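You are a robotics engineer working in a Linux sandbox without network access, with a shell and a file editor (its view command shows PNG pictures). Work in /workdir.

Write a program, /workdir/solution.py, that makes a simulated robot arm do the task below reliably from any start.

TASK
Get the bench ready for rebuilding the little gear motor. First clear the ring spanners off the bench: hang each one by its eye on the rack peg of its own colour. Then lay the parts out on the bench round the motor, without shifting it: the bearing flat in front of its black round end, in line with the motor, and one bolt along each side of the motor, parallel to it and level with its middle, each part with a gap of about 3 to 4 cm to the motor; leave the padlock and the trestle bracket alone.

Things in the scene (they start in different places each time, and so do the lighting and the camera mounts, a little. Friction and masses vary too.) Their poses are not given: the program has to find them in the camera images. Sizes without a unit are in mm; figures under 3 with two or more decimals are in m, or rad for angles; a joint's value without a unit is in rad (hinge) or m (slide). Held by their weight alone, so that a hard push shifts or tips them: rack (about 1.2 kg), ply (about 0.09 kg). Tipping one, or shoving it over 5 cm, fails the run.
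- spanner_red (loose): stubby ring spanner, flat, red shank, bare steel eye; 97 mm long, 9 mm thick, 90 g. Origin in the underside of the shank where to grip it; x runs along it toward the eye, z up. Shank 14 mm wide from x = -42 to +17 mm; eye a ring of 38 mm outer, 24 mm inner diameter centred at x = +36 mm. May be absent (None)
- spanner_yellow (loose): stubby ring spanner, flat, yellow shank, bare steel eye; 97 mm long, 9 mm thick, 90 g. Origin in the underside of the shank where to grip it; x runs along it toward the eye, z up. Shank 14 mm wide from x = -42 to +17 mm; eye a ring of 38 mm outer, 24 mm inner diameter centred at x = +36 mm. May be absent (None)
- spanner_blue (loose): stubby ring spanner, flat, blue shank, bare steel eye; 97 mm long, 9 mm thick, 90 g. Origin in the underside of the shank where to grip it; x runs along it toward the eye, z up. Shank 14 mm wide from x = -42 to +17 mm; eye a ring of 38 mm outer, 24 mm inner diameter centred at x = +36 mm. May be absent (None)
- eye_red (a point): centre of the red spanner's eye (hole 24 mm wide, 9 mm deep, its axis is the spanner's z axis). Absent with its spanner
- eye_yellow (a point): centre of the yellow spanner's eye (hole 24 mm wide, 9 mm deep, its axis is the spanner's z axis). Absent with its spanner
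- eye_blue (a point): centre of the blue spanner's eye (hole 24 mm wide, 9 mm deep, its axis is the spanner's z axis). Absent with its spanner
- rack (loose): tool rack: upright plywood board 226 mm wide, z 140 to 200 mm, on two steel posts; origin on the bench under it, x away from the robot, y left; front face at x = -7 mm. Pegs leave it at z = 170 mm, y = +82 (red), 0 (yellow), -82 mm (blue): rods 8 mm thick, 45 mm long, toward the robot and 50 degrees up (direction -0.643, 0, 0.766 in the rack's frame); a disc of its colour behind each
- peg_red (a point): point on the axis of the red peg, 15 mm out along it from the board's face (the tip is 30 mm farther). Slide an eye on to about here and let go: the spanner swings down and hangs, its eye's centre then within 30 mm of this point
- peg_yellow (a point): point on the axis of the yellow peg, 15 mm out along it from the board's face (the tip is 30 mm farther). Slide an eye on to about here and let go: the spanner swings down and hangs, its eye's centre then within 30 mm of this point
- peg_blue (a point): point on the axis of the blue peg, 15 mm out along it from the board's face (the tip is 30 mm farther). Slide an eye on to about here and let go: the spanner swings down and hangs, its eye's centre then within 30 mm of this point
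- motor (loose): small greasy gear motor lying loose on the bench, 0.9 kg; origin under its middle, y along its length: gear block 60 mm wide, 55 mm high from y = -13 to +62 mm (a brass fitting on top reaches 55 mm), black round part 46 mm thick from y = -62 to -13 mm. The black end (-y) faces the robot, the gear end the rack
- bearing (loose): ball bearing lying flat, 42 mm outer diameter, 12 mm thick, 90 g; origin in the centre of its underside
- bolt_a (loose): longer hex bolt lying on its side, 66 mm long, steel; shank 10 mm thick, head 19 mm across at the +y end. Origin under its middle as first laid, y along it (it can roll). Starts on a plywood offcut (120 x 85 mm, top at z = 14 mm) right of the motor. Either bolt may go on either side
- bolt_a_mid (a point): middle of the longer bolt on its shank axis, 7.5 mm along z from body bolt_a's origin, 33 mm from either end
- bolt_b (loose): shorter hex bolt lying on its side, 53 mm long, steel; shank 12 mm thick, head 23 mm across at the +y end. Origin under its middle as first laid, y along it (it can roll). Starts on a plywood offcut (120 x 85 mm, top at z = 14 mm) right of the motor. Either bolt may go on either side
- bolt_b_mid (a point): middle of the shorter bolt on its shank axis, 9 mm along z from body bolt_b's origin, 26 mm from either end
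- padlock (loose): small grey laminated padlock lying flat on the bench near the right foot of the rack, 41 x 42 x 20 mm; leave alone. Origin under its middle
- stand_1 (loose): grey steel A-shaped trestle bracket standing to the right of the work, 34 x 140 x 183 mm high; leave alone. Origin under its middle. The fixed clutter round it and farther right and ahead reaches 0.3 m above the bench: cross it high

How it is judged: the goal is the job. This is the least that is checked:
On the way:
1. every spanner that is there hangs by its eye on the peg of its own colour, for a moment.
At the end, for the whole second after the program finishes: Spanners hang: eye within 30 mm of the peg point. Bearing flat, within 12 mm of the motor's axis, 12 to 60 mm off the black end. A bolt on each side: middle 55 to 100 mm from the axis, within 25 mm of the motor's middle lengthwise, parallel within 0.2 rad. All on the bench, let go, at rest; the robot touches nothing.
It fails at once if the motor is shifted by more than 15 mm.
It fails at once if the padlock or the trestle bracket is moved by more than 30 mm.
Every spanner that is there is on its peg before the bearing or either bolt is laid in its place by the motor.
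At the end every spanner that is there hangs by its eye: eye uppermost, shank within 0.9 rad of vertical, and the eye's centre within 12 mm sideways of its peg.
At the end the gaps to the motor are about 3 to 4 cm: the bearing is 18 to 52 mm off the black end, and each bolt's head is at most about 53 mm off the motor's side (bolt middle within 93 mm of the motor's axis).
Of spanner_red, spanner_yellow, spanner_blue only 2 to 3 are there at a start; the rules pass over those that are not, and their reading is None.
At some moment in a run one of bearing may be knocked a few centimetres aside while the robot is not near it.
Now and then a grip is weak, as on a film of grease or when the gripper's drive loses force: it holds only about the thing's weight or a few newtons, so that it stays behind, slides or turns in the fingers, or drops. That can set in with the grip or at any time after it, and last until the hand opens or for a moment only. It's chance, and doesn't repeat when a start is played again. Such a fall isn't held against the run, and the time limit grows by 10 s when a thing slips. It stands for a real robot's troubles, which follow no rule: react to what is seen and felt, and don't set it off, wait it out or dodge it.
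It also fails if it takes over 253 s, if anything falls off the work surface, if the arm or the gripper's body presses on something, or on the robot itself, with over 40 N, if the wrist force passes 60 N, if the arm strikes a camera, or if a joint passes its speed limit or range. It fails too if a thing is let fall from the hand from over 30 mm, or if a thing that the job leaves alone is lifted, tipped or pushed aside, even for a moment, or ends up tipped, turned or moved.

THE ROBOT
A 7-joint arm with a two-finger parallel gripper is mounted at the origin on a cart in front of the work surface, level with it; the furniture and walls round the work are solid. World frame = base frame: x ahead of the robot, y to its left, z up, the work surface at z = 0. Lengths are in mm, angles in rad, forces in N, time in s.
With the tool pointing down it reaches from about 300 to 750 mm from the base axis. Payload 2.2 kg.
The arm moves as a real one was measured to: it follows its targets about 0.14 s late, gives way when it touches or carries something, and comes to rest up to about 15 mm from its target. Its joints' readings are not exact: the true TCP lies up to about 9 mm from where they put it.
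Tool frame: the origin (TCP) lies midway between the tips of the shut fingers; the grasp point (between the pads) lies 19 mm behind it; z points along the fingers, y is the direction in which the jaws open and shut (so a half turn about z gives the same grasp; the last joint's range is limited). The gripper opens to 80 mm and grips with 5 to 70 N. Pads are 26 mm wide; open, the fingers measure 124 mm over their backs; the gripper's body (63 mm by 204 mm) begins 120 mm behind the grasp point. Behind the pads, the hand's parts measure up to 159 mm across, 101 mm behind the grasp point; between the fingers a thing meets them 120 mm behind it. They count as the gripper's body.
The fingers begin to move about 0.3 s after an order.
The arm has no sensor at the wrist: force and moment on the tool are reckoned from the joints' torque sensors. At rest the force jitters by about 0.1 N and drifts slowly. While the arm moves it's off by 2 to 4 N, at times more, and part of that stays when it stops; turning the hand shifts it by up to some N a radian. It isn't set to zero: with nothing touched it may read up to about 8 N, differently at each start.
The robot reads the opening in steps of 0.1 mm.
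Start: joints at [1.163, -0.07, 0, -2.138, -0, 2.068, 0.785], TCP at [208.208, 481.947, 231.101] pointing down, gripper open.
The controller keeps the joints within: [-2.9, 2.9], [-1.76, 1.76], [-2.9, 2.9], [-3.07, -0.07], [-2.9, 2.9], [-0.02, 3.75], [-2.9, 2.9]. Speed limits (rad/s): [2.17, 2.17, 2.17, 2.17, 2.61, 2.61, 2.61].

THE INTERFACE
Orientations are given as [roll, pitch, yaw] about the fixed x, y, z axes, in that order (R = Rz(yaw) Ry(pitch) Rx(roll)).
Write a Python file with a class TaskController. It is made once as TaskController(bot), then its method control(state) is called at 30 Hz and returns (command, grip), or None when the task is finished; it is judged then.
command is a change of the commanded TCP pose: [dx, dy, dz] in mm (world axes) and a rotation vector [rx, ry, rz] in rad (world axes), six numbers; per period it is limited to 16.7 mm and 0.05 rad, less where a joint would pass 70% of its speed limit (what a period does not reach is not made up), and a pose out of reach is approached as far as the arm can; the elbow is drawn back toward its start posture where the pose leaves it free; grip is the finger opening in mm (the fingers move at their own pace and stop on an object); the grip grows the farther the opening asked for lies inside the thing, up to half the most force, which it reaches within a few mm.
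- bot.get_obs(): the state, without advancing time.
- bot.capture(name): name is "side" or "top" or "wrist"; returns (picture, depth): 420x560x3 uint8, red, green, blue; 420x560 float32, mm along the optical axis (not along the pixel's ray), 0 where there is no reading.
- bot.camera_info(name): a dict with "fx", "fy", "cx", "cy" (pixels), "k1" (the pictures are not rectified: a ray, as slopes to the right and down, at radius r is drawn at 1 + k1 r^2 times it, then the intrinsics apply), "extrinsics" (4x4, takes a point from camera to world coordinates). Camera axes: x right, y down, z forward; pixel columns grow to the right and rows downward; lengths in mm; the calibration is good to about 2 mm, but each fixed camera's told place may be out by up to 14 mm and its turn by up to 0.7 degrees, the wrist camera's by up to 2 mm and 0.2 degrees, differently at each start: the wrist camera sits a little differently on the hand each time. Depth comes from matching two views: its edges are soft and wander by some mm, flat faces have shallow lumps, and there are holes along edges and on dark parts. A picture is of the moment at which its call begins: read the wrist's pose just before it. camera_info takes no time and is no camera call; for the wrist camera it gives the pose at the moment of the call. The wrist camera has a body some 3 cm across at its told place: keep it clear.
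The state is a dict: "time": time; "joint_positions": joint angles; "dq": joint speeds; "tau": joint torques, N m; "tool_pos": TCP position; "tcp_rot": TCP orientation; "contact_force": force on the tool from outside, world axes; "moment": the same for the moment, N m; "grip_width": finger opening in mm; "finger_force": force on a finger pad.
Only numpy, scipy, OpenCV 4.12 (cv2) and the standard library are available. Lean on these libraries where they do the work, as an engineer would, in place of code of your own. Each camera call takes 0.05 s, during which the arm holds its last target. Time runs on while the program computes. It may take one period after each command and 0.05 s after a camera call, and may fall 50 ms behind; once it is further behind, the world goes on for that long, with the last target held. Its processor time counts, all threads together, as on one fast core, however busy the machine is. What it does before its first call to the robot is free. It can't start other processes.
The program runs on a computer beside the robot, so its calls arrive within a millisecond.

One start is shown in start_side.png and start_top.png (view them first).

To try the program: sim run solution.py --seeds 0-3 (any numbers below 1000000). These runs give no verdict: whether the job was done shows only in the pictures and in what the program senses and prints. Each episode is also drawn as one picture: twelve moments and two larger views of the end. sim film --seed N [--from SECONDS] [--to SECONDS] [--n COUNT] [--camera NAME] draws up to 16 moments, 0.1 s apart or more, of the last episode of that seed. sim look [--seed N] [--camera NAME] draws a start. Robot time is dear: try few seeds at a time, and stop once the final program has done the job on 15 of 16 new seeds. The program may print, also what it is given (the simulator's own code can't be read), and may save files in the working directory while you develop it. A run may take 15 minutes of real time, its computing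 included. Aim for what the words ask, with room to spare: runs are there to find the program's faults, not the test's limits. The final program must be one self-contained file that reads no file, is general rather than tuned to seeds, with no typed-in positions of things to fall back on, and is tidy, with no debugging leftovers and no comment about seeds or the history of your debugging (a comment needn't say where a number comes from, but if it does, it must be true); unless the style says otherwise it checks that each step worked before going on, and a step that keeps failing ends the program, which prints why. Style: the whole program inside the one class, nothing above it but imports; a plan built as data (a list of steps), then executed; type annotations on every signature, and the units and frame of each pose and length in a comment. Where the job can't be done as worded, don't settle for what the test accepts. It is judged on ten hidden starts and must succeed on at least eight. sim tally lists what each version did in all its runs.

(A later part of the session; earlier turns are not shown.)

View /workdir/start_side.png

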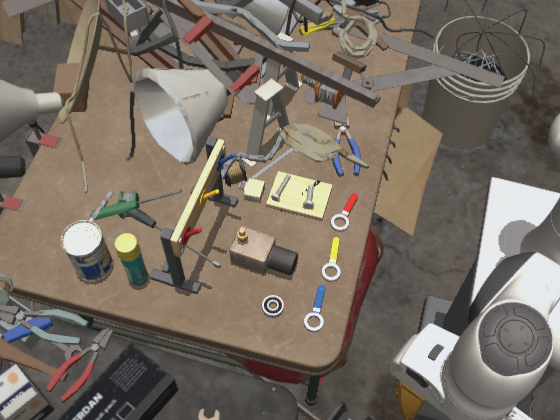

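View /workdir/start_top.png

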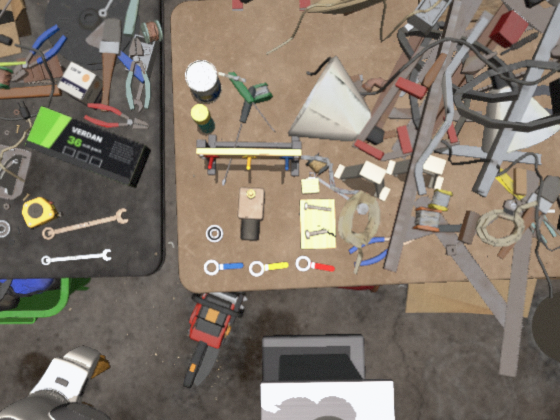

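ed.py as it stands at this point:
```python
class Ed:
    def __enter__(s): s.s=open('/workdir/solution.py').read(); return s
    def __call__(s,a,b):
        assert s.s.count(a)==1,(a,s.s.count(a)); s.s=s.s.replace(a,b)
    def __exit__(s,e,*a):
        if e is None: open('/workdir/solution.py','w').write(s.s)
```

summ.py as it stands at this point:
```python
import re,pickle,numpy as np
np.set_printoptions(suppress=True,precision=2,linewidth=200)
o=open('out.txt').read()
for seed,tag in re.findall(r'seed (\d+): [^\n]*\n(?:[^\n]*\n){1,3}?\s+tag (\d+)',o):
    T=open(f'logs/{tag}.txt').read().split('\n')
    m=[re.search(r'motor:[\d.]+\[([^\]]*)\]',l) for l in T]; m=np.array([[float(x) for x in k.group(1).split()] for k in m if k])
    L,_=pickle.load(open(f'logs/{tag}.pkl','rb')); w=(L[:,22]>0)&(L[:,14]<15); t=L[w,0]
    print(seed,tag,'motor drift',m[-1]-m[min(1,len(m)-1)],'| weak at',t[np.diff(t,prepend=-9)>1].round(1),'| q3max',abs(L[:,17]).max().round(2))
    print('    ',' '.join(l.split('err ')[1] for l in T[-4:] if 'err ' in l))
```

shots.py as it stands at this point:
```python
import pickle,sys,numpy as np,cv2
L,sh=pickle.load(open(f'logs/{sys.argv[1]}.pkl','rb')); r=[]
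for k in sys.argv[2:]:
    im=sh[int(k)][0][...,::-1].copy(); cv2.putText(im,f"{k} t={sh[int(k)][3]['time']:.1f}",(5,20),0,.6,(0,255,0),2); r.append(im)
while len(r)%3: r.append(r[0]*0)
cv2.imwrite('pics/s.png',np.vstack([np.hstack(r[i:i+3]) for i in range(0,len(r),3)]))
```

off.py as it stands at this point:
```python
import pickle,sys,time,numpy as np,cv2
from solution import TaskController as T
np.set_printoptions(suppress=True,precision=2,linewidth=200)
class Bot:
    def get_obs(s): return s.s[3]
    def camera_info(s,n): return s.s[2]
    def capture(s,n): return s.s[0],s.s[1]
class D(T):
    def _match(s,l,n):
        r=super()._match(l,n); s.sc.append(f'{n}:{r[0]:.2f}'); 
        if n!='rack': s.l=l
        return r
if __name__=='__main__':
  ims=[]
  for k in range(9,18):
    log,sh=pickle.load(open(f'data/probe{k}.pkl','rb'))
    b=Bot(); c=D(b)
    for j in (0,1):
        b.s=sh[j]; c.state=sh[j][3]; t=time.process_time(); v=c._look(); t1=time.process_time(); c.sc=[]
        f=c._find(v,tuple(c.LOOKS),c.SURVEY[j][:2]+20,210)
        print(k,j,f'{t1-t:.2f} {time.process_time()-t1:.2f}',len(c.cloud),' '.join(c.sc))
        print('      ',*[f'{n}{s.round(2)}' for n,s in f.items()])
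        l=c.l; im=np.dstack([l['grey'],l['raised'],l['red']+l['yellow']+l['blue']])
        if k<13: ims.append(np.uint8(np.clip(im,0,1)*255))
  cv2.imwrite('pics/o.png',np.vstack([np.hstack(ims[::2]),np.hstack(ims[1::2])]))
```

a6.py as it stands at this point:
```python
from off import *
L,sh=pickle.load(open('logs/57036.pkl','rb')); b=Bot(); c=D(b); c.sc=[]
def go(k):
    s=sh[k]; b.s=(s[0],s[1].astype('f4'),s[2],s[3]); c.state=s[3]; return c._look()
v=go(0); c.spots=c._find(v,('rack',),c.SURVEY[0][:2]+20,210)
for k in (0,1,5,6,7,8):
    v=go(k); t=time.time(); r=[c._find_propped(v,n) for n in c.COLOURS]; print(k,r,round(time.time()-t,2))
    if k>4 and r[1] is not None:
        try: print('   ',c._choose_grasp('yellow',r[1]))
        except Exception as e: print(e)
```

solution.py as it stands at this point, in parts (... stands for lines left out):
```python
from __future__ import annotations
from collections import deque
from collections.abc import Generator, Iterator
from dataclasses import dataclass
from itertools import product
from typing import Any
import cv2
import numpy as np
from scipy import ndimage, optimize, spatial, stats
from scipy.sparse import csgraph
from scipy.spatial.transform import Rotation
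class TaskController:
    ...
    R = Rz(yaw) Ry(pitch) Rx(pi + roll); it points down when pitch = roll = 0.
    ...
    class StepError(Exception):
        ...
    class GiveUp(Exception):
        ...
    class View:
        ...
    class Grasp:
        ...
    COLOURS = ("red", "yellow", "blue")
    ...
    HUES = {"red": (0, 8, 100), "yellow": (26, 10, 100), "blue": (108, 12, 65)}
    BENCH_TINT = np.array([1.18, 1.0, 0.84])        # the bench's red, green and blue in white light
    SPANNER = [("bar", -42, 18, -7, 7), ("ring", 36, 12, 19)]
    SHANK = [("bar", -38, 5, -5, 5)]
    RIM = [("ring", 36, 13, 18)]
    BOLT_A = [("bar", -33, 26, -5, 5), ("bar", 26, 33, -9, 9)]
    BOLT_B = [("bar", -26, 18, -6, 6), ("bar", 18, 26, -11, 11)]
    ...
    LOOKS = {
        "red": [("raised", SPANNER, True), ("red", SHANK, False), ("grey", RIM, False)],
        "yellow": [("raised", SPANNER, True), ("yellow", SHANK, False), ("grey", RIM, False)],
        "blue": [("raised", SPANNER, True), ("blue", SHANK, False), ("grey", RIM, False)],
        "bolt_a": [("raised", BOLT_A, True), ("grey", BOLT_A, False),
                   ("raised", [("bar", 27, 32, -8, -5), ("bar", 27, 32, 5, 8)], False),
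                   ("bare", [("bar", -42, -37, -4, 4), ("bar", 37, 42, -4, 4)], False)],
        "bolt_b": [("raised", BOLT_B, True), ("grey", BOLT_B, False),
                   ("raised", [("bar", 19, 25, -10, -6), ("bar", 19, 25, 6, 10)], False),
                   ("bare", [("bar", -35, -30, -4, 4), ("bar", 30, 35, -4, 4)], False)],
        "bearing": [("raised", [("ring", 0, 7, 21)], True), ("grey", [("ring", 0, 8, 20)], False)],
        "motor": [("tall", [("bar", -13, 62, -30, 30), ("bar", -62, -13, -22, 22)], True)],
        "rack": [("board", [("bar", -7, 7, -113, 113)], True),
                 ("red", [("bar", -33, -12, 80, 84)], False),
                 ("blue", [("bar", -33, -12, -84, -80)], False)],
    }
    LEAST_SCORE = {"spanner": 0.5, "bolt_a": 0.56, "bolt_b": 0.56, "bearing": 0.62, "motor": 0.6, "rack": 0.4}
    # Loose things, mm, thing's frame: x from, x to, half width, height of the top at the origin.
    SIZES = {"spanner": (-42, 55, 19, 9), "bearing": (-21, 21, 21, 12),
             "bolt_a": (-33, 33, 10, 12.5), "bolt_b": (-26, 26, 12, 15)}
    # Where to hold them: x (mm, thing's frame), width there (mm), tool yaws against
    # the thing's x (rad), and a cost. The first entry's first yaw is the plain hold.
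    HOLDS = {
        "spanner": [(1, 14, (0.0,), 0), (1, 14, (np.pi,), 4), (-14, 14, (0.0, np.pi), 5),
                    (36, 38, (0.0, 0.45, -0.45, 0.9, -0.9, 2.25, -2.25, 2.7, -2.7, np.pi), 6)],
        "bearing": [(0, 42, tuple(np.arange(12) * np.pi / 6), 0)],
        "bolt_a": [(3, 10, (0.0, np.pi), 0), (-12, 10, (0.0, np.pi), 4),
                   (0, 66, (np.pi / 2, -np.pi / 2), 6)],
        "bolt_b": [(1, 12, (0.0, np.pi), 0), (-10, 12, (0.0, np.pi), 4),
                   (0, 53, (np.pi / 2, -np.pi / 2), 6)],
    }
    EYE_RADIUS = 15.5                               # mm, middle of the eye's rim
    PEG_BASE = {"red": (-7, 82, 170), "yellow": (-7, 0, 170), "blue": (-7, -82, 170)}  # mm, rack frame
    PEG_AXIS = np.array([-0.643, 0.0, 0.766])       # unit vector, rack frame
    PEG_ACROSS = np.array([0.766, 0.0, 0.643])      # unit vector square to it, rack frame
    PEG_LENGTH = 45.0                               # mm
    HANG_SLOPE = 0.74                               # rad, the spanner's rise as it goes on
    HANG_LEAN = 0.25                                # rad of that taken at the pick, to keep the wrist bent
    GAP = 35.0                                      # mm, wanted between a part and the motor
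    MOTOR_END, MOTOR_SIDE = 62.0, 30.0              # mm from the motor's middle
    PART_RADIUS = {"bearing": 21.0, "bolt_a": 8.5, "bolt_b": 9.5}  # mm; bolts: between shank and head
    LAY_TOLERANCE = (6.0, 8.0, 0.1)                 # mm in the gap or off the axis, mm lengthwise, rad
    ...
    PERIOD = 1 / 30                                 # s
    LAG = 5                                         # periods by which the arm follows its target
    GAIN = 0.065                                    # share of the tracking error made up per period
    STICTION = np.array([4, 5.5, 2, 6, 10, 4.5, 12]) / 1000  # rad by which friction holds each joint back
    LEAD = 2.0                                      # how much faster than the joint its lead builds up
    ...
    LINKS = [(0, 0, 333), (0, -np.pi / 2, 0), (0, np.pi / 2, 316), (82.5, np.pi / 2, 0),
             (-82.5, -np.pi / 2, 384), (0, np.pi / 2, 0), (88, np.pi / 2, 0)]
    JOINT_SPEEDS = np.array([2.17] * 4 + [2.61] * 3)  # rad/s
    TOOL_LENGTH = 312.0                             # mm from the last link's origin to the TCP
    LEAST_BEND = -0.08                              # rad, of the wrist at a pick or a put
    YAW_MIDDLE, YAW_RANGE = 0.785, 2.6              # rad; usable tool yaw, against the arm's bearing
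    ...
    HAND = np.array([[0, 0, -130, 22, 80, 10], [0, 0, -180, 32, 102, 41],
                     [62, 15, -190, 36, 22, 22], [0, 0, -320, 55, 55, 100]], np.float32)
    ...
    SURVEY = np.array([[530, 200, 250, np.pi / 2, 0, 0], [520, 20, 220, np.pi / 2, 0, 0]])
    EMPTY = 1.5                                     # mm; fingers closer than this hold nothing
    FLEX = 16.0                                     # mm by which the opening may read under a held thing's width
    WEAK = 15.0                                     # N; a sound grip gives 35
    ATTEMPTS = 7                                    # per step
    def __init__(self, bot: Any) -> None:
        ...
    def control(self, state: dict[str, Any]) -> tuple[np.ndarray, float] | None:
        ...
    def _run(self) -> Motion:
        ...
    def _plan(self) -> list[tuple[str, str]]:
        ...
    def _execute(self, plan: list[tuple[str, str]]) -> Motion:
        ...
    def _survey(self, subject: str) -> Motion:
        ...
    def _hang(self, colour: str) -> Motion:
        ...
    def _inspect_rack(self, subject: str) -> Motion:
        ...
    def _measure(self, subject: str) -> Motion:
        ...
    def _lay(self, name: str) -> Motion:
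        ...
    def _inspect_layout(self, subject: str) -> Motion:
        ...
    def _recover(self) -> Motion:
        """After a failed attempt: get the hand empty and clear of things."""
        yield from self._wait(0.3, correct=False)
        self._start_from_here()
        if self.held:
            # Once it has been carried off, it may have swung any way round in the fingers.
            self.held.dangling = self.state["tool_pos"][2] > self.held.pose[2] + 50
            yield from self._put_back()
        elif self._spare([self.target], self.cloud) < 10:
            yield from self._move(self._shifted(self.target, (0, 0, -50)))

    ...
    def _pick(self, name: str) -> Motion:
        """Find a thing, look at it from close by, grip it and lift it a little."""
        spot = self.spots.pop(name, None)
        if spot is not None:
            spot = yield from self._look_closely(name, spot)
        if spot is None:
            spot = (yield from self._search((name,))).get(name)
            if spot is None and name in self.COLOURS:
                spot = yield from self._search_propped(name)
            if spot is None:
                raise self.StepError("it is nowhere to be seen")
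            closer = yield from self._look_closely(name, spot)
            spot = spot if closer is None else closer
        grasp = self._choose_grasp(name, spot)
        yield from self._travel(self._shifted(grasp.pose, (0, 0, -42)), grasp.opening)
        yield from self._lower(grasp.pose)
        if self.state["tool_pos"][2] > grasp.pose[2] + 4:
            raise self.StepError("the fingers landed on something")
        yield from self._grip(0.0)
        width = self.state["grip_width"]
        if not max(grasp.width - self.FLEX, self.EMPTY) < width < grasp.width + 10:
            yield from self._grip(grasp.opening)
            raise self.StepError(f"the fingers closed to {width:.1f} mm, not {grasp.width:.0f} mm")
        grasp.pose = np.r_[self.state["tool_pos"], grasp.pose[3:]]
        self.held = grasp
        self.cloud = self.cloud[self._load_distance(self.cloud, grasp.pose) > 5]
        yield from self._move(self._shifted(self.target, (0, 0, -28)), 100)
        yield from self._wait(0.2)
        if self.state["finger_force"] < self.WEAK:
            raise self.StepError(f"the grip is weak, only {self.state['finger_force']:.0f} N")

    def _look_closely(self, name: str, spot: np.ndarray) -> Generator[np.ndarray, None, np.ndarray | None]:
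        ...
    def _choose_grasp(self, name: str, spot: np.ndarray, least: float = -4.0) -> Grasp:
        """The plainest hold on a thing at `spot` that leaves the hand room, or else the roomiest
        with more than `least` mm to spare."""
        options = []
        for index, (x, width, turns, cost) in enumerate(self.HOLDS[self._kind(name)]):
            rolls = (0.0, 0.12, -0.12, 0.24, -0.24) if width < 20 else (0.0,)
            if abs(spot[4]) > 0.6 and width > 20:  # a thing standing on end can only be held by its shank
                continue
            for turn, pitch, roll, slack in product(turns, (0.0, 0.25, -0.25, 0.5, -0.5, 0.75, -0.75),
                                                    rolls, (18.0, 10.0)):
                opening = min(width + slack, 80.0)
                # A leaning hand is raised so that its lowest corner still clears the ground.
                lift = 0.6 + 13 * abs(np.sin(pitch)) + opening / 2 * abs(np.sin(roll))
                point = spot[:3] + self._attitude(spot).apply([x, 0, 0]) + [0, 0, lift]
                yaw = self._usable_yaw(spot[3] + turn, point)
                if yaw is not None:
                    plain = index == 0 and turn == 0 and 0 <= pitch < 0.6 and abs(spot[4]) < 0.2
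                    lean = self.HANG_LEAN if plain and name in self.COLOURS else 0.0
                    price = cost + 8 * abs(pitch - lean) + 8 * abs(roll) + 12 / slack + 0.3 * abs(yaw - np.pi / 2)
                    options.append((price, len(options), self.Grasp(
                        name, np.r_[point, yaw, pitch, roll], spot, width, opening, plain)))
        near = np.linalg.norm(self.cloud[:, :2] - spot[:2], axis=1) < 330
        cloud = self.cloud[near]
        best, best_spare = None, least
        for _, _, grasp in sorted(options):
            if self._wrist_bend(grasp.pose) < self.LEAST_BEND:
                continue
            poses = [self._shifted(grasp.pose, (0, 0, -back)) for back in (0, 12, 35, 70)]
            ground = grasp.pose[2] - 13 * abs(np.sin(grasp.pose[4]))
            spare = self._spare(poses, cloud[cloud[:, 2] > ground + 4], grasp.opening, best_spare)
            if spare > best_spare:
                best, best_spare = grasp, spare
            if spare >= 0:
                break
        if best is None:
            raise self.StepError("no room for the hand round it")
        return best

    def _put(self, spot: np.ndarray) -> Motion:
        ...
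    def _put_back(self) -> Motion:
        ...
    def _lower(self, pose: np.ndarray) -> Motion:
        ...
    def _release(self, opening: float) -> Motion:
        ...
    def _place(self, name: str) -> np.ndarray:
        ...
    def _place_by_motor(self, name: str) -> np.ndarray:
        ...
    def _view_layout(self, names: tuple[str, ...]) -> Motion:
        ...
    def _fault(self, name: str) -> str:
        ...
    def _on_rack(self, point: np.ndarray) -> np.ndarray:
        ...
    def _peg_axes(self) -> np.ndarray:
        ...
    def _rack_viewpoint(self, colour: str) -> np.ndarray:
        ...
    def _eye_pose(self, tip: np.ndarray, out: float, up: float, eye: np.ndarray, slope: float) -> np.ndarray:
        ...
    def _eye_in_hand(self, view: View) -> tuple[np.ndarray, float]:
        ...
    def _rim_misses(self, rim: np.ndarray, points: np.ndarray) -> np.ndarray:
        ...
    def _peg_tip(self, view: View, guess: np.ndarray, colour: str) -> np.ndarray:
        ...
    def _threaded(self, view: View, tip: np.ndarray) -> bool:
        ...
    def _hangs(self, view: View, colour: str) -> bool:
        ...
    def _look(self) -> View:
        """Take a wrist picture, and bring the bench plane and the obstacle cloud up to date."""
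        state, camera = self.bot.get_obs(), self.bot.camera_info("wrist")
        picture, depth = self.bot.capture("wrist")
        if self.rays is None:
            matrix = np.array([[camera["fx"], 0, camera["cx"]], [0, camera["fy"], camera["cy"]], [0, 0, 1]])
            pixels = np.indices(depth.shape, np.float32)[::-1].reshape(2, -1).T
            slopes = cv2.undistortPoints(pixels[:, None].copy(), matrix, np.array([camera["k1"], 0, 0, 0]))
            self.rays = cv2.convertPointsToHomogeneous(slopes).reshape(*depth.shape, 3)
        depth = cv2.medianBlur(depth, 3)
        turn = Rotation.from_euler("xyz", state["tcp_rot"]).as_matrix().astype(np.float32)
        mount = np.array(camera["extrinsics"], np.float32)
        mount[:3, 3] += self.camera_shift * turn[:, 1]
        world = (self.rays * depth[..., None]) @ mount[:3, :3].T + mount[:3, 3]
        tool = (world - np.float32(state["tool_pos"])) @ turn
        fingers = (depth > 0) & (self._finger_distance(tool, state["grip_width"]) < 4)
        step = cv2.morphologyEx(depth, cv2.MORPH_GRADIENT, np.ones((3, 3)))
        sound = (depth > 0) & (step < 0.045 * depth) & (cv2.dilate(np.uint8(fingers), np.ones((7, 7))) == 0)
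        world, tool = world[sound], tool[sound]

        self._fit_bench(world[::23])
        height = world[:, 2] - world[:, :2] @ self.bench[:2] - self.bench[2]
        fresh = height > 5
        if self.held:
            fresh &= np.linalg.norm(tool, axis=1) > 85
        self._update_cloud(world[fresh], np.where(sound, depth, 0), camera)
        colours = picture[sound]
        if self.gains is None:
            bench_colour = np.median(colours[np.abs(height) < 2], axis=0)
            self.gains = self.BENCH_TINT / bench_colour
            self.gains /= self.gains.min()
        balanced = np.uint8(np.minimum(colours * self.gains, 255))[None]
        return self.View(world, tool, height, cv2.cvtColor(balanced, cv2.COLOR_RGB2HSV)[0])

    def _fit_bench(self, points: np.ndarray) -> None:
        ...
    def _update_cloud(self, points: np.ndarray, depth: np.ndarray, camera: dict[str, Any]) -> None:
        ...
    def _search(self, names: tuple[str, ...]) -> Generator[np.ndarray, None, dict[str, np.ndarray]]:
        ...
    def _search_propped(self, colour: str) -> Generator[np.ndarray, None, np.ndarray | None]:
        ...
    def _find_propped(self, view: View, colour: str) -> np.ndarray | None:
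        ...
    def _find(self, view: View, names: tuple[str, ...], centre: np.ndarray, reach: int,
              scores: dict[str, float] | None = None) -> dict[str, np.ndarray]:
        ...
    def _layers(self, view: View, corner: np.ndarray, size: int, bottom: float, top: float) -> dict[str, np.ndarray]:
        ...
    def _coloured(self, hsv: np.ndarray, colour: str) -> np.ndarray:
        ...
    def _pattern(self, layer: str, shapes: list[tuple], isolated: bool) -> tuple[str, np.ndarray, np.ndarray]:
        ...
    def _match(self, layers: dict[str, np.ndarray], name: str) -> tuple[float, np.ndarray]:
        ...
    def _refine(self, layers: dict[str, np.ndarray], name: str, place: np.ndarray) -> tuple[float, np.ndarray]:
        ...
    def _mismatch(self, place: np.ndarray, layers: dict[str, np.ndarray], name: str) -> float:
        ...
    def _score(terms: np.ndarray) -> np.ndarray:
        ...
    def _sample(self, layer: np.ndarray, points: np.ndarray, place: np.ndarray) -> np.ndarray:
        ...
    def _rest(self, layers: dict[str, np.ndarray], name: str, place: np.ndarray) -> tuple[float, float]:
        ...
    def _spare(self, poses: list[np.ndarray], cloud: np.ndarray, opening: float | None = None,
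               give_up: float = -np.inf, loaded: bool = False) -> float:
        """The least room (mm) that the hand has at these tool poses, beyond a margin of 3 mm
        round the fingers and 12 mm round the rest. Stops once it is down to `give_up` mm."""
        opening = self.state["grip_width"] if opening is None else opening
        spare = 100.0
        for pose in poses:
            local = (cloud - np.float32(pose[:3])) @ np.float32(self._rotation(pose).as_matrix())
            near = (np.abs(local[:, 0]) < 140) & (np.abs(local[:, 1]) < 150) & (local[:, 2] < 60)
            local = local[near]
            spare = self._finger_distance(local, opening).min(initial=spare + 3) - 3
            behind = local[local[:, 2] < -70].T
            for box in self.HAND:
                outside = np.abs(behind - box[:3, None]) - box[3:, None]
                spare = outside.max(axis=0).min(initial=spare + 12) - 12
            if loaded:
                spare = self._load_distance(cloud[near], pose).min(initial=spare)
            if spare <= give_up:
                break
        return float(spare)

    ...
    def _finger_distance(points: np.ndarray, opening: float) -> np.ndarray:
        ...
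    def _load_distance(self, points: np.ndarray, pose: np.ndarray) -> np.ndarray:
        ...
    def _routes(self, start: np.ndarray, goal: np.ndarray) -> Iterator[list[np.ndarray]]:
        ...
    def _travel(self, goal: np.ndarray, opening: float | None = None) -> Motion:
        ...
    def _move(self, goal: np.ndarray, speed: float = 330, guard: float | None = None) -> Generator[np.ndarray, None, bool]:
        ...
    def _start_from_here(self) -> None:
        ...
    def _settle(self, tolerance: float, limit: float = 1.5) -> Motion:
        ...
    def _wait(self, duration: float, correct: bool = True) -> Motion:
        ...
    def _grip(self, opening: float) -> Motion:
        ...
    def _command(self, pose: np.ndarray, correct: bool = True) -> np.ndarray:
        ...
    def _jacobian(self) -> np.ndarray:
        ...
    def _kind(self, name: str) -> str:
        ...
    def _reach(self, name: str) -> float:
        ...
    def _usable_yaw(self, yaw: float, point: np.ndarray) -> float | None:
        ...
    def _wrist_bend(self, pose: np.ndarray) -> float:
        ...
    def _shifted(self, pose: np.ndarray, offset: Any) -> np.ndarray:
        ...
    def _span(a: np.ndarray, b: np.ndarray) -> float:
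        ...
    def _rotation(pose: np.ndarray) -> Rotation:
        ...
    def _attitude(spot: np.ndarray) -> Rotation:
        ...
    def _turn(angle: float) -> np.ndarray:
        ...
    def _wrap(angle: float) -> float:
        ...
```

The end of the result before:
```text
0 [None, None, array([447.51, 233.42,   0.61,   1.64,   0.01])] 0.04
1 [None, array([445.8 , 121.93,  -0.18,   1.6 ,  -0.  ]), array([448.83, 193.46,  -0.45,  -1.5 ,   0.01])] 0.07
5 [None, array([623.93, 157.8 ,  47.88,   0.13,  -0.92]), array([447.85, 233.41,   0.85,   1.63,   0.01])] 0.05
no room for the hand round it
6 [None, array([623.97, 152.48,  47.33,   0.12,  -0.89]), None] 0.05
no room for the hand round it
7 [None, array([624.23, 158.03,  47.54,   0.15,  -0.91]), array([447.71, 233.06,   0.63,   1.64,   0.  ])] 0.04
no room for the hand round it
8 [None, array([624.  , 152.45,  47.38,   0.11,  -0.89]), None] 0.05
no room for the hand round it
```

```bash
cd /workdir; python3 - <<'E'
from ed import Ed
with Ed() as rep:
    rep('''(1, 14, (np.pi,), 4), (-14, 14, (0.0, np.pi), 5),
''','''(1, 14, (np.pi,), 4),
                    (-14, 14, (0.0, np.pi), 5), (-28, 14, (0.0, np.pi), 7),
''')
E
sed -i 's/try: print(.*/t=time.time()\n        try: print("   ",c._choose_grasp("yellow",r[1]),time.time()-t)/' a6.py; python3 a6.py; cat solution.py dev_tail.py drop_tail.py > drop.py; sim run drop.py --seeds 5,8 | tee out.txt; python3 summ.py; sed -n '/DROP/,$p' logs/57036.txt | head -30
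```

```text
0 [None, None, array([447.51, 233.42,   0.61,   1.64,   0.01])] 0.05
1 [None, array([445.8 , 121.93,  -0.18,   1.6 ,  -0.  ]), array([448.83, 193.46,  -0.45,  -1.5 ,   0.01])] 0.07
5 [None, array([623.93, 157.8 ,  47.88,   0.13,  -0.92]), array([447.85, 233.41,   0.85,   1.63,   0.01])] 0.05
no room for the hand round it
6 [None, array([623.97, 152.48,  47.33,   0.12,  -0.89]), None] 0.06
    TaskController.Grasp(name='yellow', pose=array([606.38, 150.38,  78.7 ,   0.12,  -0.5 ,   0.24]), spot=array([623.97, 152.48,  47.33,   0.12,  -0.89]), width=14, opening=24.0, plain=False, dangling=False) 0.4089834690093994
7 [None, array([624.23, 158.03,  47.54,   0.15,  -0.91]), array([447.71, 233.06,   0.63,   1.64,   0.  ])] 0.05
no room for the hand round it
8 [None, array([624.  , 152.45,  47.38,   0.11,  -0.89]), None] 0.06
    TaskController.Grasp(name='yellow', pose=array([606.42, 150.47,  78.78,   0.11,  -0.5 ,   0.24]), spot=array([624.  , 152.45,  47.38,   0.11,  -0.89]), width=14, opening=24.0, plain=False, dangling=False) 0.40308141708374023
seed 5: ran (55.88 s, 9.59 s of it while the program computed)
  peaks (forces smoothed over 0.04 s; joint_speed as a share of its limit): {'wrist_N': 2.32, 'joint_speed': 0.59}
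  printed:
    tag 57036
      DROP yellow 16.3 [579.45 156.59 177.83]
    17.2 s, hang yellow, attempt 1: it slipped out of the fingers
    24.4 s, hang yellow, attempt 2: there is no clear way there
    30.2 s, hang yellow, attempt 3: no room for the hand round it
    36.1 s, hang yellow, attempt 4: no room for the hand round it
    41.8 s, hang yellow, attempt 5: no room for the hand round it
    48.0 s, hang yellow, attempt 6: no room for the hand round it
    53.8 s, hang yellow, attempt 7: no room for the hand round it
    Stopped: 'hang yellow' failed 7 times, lastly because no room for the hand round it
seed 8: ran (87.24 s, 8.18 s of it while the program computed)
  peaks (forces smoothed over 0.04 s; joint_speed as a share of its limit): {'wrist_N': 2.31, 'joint_speed': 0.71}
  printed:
    tag 54634
      DROP red 14.7 [553.9  264.37 166.03]
    15.6 s, hang red, attempt 1: it slipped out of the fingers
    30.1 s, hang red, attempt 2: the fingers closed to 0.5 mm, not 14 mm
    40.7 s, hang red, attempt 3: no room for the hand round it
    52.9 s, hang red, attempt 4: no room for the hand round it
    68.8 s, hang red, attempt 5: the fingers closed to 0.5 mm, not 38 mm
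    76.1 s, hang red, attempt 6: no room for the hand round it
    85.6 s, hang red, attempt 7: the arm cannot follow
    Stopped: 'hang red' failed 7 times, lastly because the arm cannot follow
seed 5 drawn, picture: /workdir/pics/film_45_5.png
seed 8 drawn, picture: /workdir/pics/film_45_8.png
2 run
5 57036 motor drift [0. 0. 0. 0. 0.] | weak at [16.6] | q3max 0.36
     
8 54634 motor drift [0. 0. 0. 0. 0.] | weak at [12.1 15.1] | q3max 0.72
     
16.3 [3] DROP
17.2 [3] RECOVER [583.6  157.8  177.22] 1.41
17.5 [3] grasp yellow [444.98 125.2    4.16   1.6    0.25   0.  ] 32.0 True
20.1 [4] find ('yellow',)
21.6 [5] find ('yellow',) yellow:0.84[680.27 132.53   2.96   2.87   0.  ]
21.6 [5] grasp yellow [679.31 132.8   11.7    2.87   0.5   -0.12] 32.0 True
24.4 [6] find ('yellow',) yellow:0.65[677.91 134.86   1.18   2.89   0.  ]
24.4 [6] grasp yellow [676.94 135.11   8.01   2.89   0.5    0.  ] 32.0 True
24.4 [6] RECOVER [657.59 127.75  84.79] 32.02
27.5 [7] find ('yellow',) yellow:0.84[680.38 132.45   2.86   2.87   0.  ]
27.5 [7] grasp yellow [645.68 142.03   9.69   2.87   0.5    0.  ] 56.0 False
30.2 [8] find ('yellow',)
30.2 [8] RECOVER [625.96 144.75  84.08] 55.95
33.5 [9] find ('yellow',) yellow:0.84[680.22 132.5    2.86   2.88   0.  ]
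33.5 [9] grasp yellow [679.25 132.77   9.7    2.88   0.5    0.  ] 32.0 True
36.1 [10] find ('yellow',)
36.1 [10] RECOVER [643.21 140.56 115.29] 32.02
39.1 [11] find ('yellow',) yellow:0.85[680.18 132.25   2.87   2.87   0.  ]
39.1 [11] grasp yellow [679.22 132.52   9.7    2.87   0.5    0.  ] 32.0 True
41.8 [12] find ('yellow',)
41.8 [12] RECOVER [643.28 140.44 115.43] 32.02
45.1 [13] find ('yellow',) yellow:0.84[680.41 132.59   2.87   2.88   0.  ]
45.1 [13] grasp yellow [679.45 132.85   9.7    2.88   0.5    0.  ] 32.0 True
48.0 [14] find ('yellow',)
48.0 [14] RECOVER [643.46 140.59 115.44] 32.02
51.1 [15] find ('yellow',) yellow:0.84[680.42 132.64   2.89   2.88   0.  ]
51.1 [15] grasp yellow [679.46 132.9    9.72   2.88   0.5    0.  ] 32.0 True
53.8 [16] find ('yellow',)
53.8 [16] RECOVER [643.49 140.7  115.45] 32.02
```

```bash
cd /workdir; sed -n '/DROP/,$p' logs/54634.txt; python3 shots.py 57036 5 6 8; cp pics/s.png pics/s1.png; python3 shots.py 54634 5 6 7 8 9 10
cat > a7.py <<'E'
from off import *
L,sh=pickle.load(open('logs/57036.pkl','rb')); b=Bot(); c=D(b); c.sc=[]
def go(k):
    s=sh[k]; b.s=(s[0],s[1].astype('f4'),s[2],s[3]); c.state=s[3]; c.held=(k in(2.5,3)) or None; v=c._look(); c.held=None; return v
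for k in range(9):
    v=go(k)
    if k<5: continue
    pose=np.array([679.3,132.8,9.7,2.88,.5,0])
    for back in (0,35,70):
        p=c._shifted(pose,(0,0,-back)); cl=c.cloud[c.cloud[:,2]>8]; loc=c._rotation(p).inv().apply(cl-p[:3])
        d=c._finger_distance(loc,32)-3; o=[f'fing {d.min():.0f} {cl[d.argmin()]}']
        for box in c.HAND[:2]:
            d=(abs(loc-box[:3])-box[3:]).max(1)-12; o.append(f'{d.min():.0f} {cl[d.argmin()]}')
        print(k,back,c.bench*[1e3,1e3,1],*o)
E
python3 a7.py
```

View /workdir/pics/s1.png

View /workdir/pics/s.png

```text
14.7 [3] DROP
15.6 [3] RECOVER [568.97 262.21 181.39] 1.41
15.9 [3] grasp red [432.57 237.85   5.48   1.48   0.25   0.  ] 32.0 True
18.4 [4] find ('red',)
19.9 [5] find ('red',) red:0.77[598.72 235.85   2.79  -0.41   0.  ]
21.4 [6] find ('red',)
21.4 [6] grasp red [599.64 235.45   9.62  -0.41  -0.5    0.  ] 24.0 False
25.2 [7] find ('red',) red:0.81[596.4  239.98   2.54  -0.41   0.  ]
25.2 [7] grasp red [597.32 239.58  11.29  -0.41  -0.5   -0.12] 32.0 False
28.3 [7] lowered [ 0.17 -0.09 -0.12] 
29.2 [7] grip 0.0 0.5 0.0
30.1 [7] grip 32.0 32.02 0.34
30.1 [7] RECOVER [599.41 243.7   12.26] 32.02
34.0 [8] find ('red',) red:0.73[596.12 223.08   2.83   0.24   0.  ]
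35.6 [9] find ('red',)
35.6 [9] grasp red [631.06 231.79  12.29  -0.66  -0.75   0.  ] 56.0 False
40.7 [10] find ('red',)
40.7 [10] RECOVER [580.3  275.14  71.34] 55.95
46.0 [11] find ('red',) red:0.74[595.49 223.28   2.63   0.24   0.  ]
47.5 [12] find ('red',)
47.5 [12] grasp red [630.42 231.99  12.09  -0.66  -0.75   0.  ] 56.0 False
52.9 [13] find ('red',)
52.9 [13] RECOVER [580.32 275.74  69.68] 55.95
58.3 [14] find ('red',) red:0.74[595.4  223.15   2.59   0.25   0.  ]
59.9 [15] find ('red',)
59.9 [15] grasp red [630.31 231.92  12.06   2.5    0.75   0.  ] 48.0 False
62.8 [16] find ('red',) red:0.51[593.68 227.91   2.9    0.23   0.  ]
62.8 [16] grasp red [628.76 235.99  12.36   2.48   0.75   0.  ] 56.0 False
66.6 [16] lowered [0.95 0.35 0.61] 
67.7 [16] grip 0.0 0.5 8.59
68.8 [16] grip 56.0 55.95 0.39
68.8 [16] RECOVER [630.9  240.41  12.78] 55.95
71.7 [17] find ('red',) red:0.75[576.86 219.34   2.58   0.24   0.  ]
73.3 [18] find ('red',)
73.3 [18] grasp red [611.81 227.95  12.04   2.49   0.75   0.  ] 48.0 False
76.1 [19] find ('red',)
76.1 [19] RECOVER [585.68 248.95  79.1 ] 47.98
78.9 [20] find ('red',) red:0.76[576.83 219.51   2.58   0.23   0.  ]
80.6 [21] find ('red',)
80.6 [21] grasp red [611.89 227.69  12.04  -0.67  -0.75   0.  ] 48.0 False
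85.6 [21] RECOVER [564.03 270.59 113.73] 47.98
5 0 [10.47 -4.04 -3.67] fing 3 [662.25 151.08   9.54] -4 [605.32 171.05  95.22] -3 [679.75 245.58 148.58]
5 35 [10.47 -4.04 -3.67] fing 14 [605.32 171.05  95.22] 12 [680.66 239.37 153.36] 1 [648.97 239.51 208.48]
5 70 [10.47 -4.04 -3.67] fing 14 [605.32 171.05  95.22] 11 [648.97 239.51 208.48] 1 [648.97 239.51 208.48]
6 0 [ 7.4  -0.02 -3.69] fing 3 [681.13 142.65   8.18] 1 [604.96 177.89  88.6 ] -5 [677.6  239.93 144.23]
6 35 [ 7.4  -0.02 -3.69] fing 16 [644.04 132.54   9.87] 8 [655.82 241.21 189.29] -2 [655.82 241.21 189.29]
6 70 [ 7.4  -0.02 -3.69] fing 17 [609.61 171.43  81.57] 8 [655.82 241.21 189.29] 1 [648.97 239.51 208.48]
7 0 [10.32 -3.77 -3.68] fing 1 [664.61 148.96   8.39] -2 [605.97 175.63  93.82] -3 [678.05 231.79 143.74]
7 35 [10.32 -3.77 -3.68] fing 14 [650.1  159.4   10.76] 8 [677.37 234.83 148.05] -0 [658.28 239.47 188.21]
7 70 [10.32 -3.77 -3.68] fing 16 [605.97 175.63  93.82] 10 [658.28 239.47 188.21] 2 [649.11 239.73 208.63]
8 0 [ 7.29  0.81 -3.88] fing 1 [664.61 148.96   8.39] -1 [604.83 176.8   94.01] -3 [678.05 231.79 143.74]
8 35 [ 7.29  0.81 -3.88] fing 14 [650.1  159.4   10.76] 8 [677.37 234.83 148.05] -0 [658.28 239.47 188.21]
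8 70 [ 7.29  0.81 -3.88] fing 17 [604.83 176.8   94.01] 10 [658.28 239.47 188.21] 2 [649.11 239.73 208.63]
```

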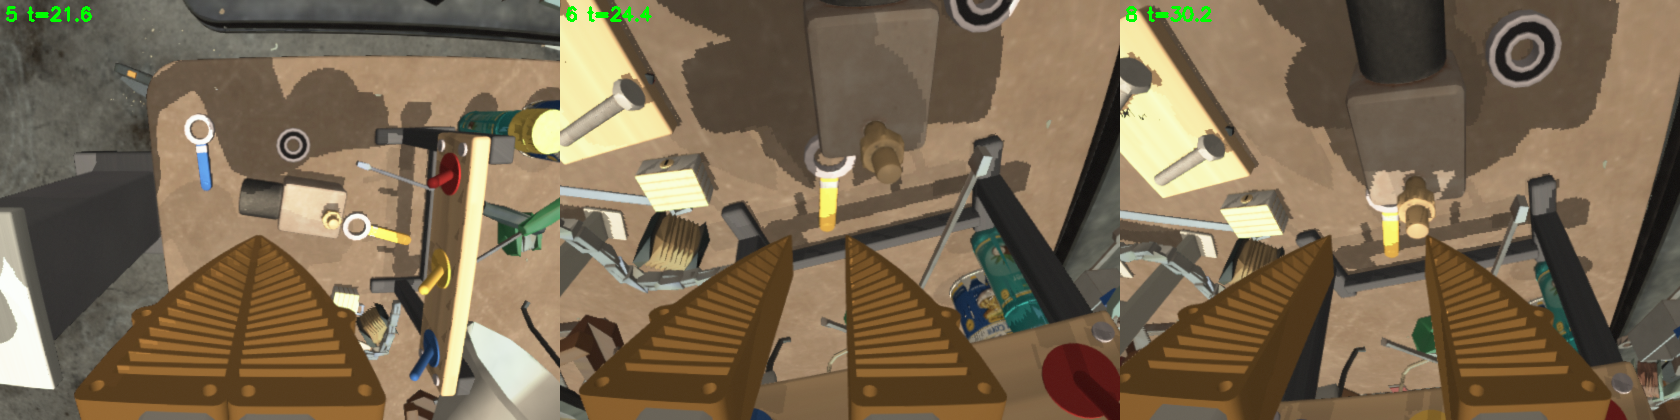

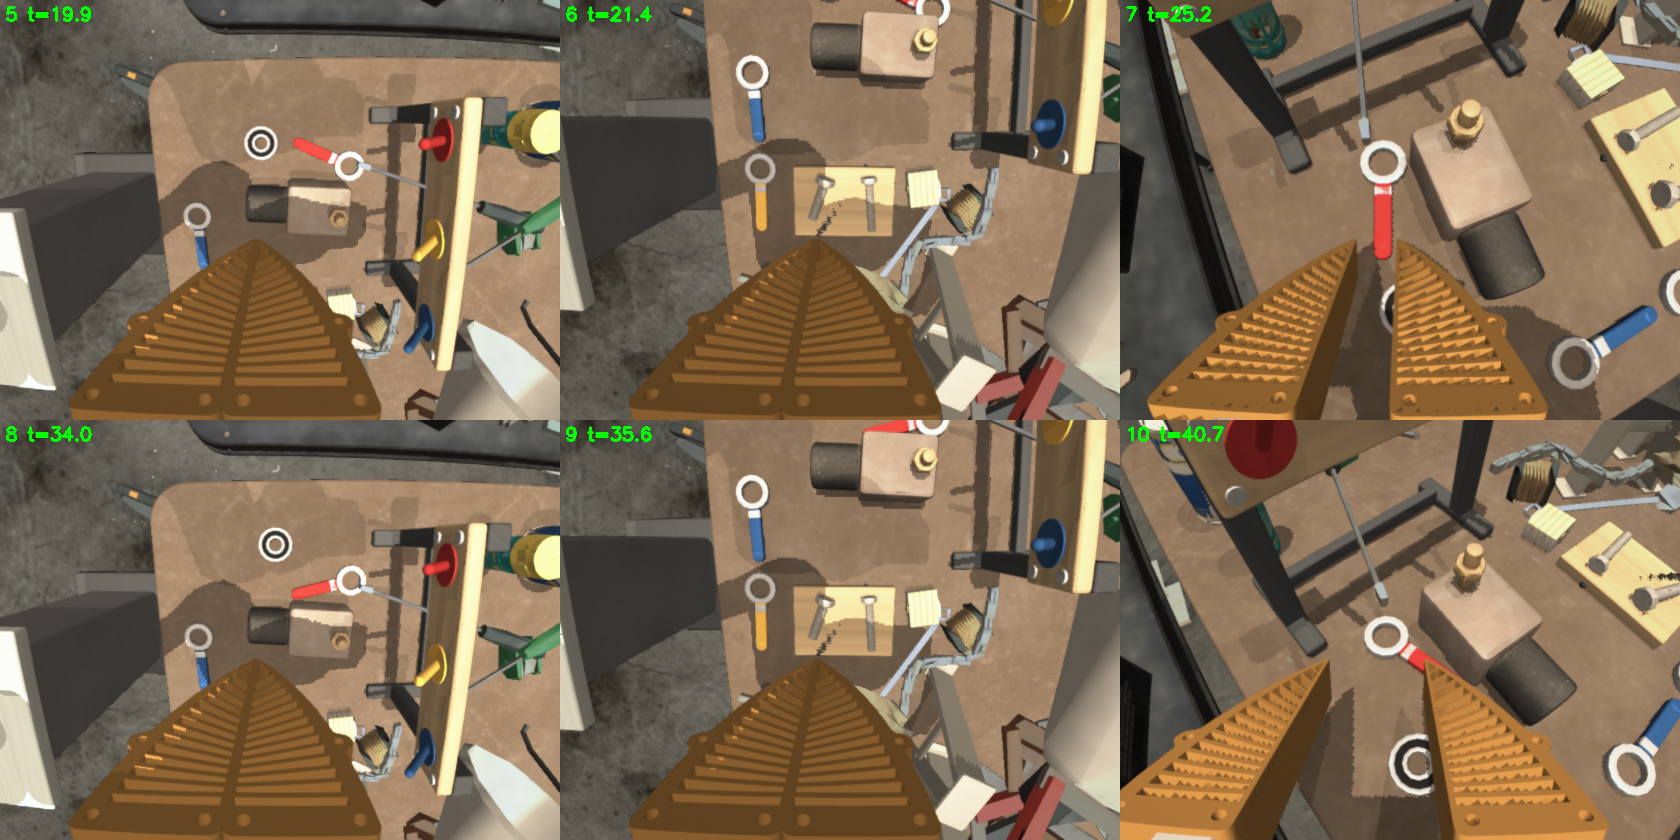

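```bash
cd /workdir; python3 - <<'E'
from ed import Ed
with Ed() as rep:
    rep('''                # A leaning hand is raised so that its lowest corner still clears the ground.
                lift = 0.6 + 13 * abs(np.sin(pitch)) + opening / 2 * abs(np.sin(roll))''','''                # A leaning hand is raised so that its lowest corner about reaches the ground.
                lift = 0.6 + 9 * abs(np.sin(pitch)) + opening / 4 * abs(np.sin(roll))''')
    rep("ground = grasp.pose[2] - 13 * abs","ground = grasp.pose[2] - 9 * abs")
    rep("> grasp.pose[2] + 4:","> grasp.pose[2] + 5.5:")
    rep('''                spare = outside.max(axis=0).min(initial=spare + 12) - 12
''','''                room = outside.max(axis=0).min(initial=200) - 12
                spare = min(spare, max(room, room / 2))
''')
    rep('''round the fingers and 12 mm round the rest. Stops once it is down to `give_up` mm."""''','''round the fingers and 12 mm round the rest (a lack of the latter counts half).
        Stops once it is down to `give_up` mm."""''')
    rep('''        if self.held:
            # Once it has been carried off, it may have swung any way round in the fingers.
            self.held.dangling = self.state["tool_pos"][2] > self.held.pose[2] + 50
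''','''        if self.held:
            # Once it has been carried off, it may have swung any way round in the fingers.
            self.held.dangling = bool(self.state["tool_pos"][2] > self.held.pose[2] + 50)
''')
E
cat solution.py dev_tail.py drop_tail.py > drop.py; sim run drop.py --seeds 5,8 | tee out.txt; python3 summ.py; for t in 57036 54634; do sed -n '/DROP/,$p' logs/$t.txt | head -24; done
```

```text
seed 5: ran (149.77 s, 7.08 s of it while the program computed)
  peaks (forces smoothed over 0.04 s; joint_speed as a share of its limit): {'wrist_N': 5.55, 'joint_speed': 0.7}
  printed:
    tag 57036
      DROP yellow 16.0 [580.47 156.76 178.6 ]
    16.9 s, hang yellow, attempt 1: it slipped out of the fingers
    31.3 s, hang yellow, attempt 2: there is no clear way there
    31.6 s, hang yellow, attempt 3: there is no clear way there
      DROP bolt_a 126.4 [491.71 106.23  46.69]
    127.2 s, lay bolt_a, attempt 1: it slipped out of the fingers
    Done: the spanners hang and the parts lie round the motor.
seed 8: ran (159.49 s, 5.84 s of it while the program computed)
  peaks (forces smoothed over 0.04 s; joint_speed as a share of its limit): {'wrist_N': 4.92, 'joint_speed': 0.68}
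  printed:
    tag 54634
      DROP red 14.7 [557.68 262.79 166.31]
    15.6 s, hang red, attempt 1: it slipped out of the fingers
    58.4 s, hang yellow, attempt 1: it slipped out of the fingers
      DROP bolt_a 137.5 [556.88 106.89  33.3 ]
    138.3 s, lay bolt_a, attempt 1: it slipped out of the fingers
    Done: the spanners hang and the parts lie round the motor.
seed 5 drawn, picture: /workdir/pics/film_47_5.png
seed 8 drawn, picture: /workdir/pics/film_47_8.png
2 run
5 57036 motor drift [-0.05 -0.35 -0.01  0.01  0.  ] | weak at [ 16.3 126.7] | q3max 0.36
     bearing [ 1.18 -0.26  0.01] 0.14 bolt_a [3.25 0.25 0.03] -0.02 bolt_b [ 0.45  3.28 -0.  ] -0.01
8 54634 motor drift [-0.13  0.11  0.01  0.    0.  ] | weak at [ 15.1  43.4  57.8 137.8] | q3max 0.44
     bearing [-1.87 -1.31 -0.01] 0.08 bolt_a [ 0.77 -0.98  0.01] 0.0 bolt_b [-0.71 -0.5  -0.01] -0.01
16.0 [3] DROP
16.9 [3] RECOVER [584.39 158.01 176.6 ] 1.41
17.2 [3] grasp yellow [444.99 125.18   3.19   1.59   0.25   0.  ] 32.0 True
19.7 [4] find ('yellow',)
21.3 [5] find ('yellow',)
22.9 [6] find ('yellow',) yellow:0.64[714.01 159.52  16.14   3.03  -0.28]
22.9 [6] grasp yellow [679.66 163.54  11.05   3.03   0.5    0.  ] 48.0 False
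25.6 [7] find ('yellow',) yellow:0.58[711.05 161.72  15.59   3.03  -0.28]
25.6 [7] grasp yellow [676.63 165.4   10.61   3.48   0.5    0.  ] 56.0 False
29.9 [7] lowered [ 1.18  0.48 -0.65] 
30.6 [7] grip 0.0 32.72 35.0
31.3 [7] RECOVER [671.03 162.62  31.64] 32.72
31.6 [7] RECOVER [665.23 160.95  34.83] 32.72
38.9 [7] lowered [-0.28  0.09  0.16] 
39.6 [7] grip 47 46.96 0.0
40.3 [7] grasp yellow [445.29 123.41   2.42   1.58   0.25   0.  ] 32.0 True
41.7 [8] find ('yellow',) yellow:0.81[445.27 119.88   0.37   1.56   0.  ]
41.7 [8] grasp yellow [445.28 120.88   3.19   1.56   0.25   0.  ] 32.0 True
45.4 [8] lowered [0.35 0.18 0.82] 
46.1 [8] grip 0.0 11.31 35.31
46.8 [9] eye [36.28  0.15 -9.28] 0.25
51.2 [10] eye [36.27 -0.06 -9.23] 0.25
51.2 [10] tip [653.44 158.22 211.57] [-1.22 -1.08  4.42] [ 0.22 -0.03  0.04 -2.46 -0.41  2.89  1.37]
53.3 [11] eye [36.25 -0.04 -9.24] 0.25
14.7 [3] DROP
15.6 [3] RECOVER [568.98 262.72 178.64] 1.41
15.9 [3] grasp red [432.44 237.81   4.48   1.48   0.25   0.  ] 32.0 True
18.4 [4] find ('red',)
19.9 [5] find ('red',) red:0.83[618.05 267.81   2.86  -0.37   0.  ]
19.9 [5] grasp red [618.99 267.45   7.77  -0.37  -0.5    0.  ] 32.0 False
23.2 [6] find ('red',) red:0.85[615.75 272.89   2.61  -0.36   0.  ]
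23.2 [6] grasp red [616.69 272.54   7.53  -0.36  -0.5    0.  ] 32.0 False
26.1 [6] lowered [0.03 0.5  0.41] 
26.9 [6] grip 0.0 10.81 35.09
33.9 [6] lowered [ 0.67 -0.02  0.34] 
34.6 [6] grip 23 23.03 0.03
35.3 [6] grasp red [433.62 235.55   3.62   1.46   0.25   0.  ] 32.0 True
36.8 [7] find ('red',) red:0.86[436.08 234.02   1.67   1.52   0.  ]
36.8 [7] grasp red [436.13 235.01   4.5    1.52   0.25   0.  ] 32.0 True
41.2 [7] lowered [-0.56 -0.21  0.25] 
41.9 [7] grip 0.0 11.21 35.05
42.5 [8] eye [ 36.97  -0.04 -10.4 ] 0.25
45.9 [9] eye [37.15  0.07 -3.69] 0.14
45.9 [9] tip [638.65 266.76 211.62] [-2.91  1.03  3.37] [ 0.54  0.04 -0.09 -2.33 -0.56  2.78  1.69]
46.8 [10] eye [37.1   0.16 -3.74] 0.13
48.3 [11] threaded True [ 2.61 -0.38 -0.99]
49.2 [11] grip 36 35.96 0.0
51.1 [12] grasp yellow [433.59   9.6    3.88   1.54   0.25   0.  ] 32.0 True
```

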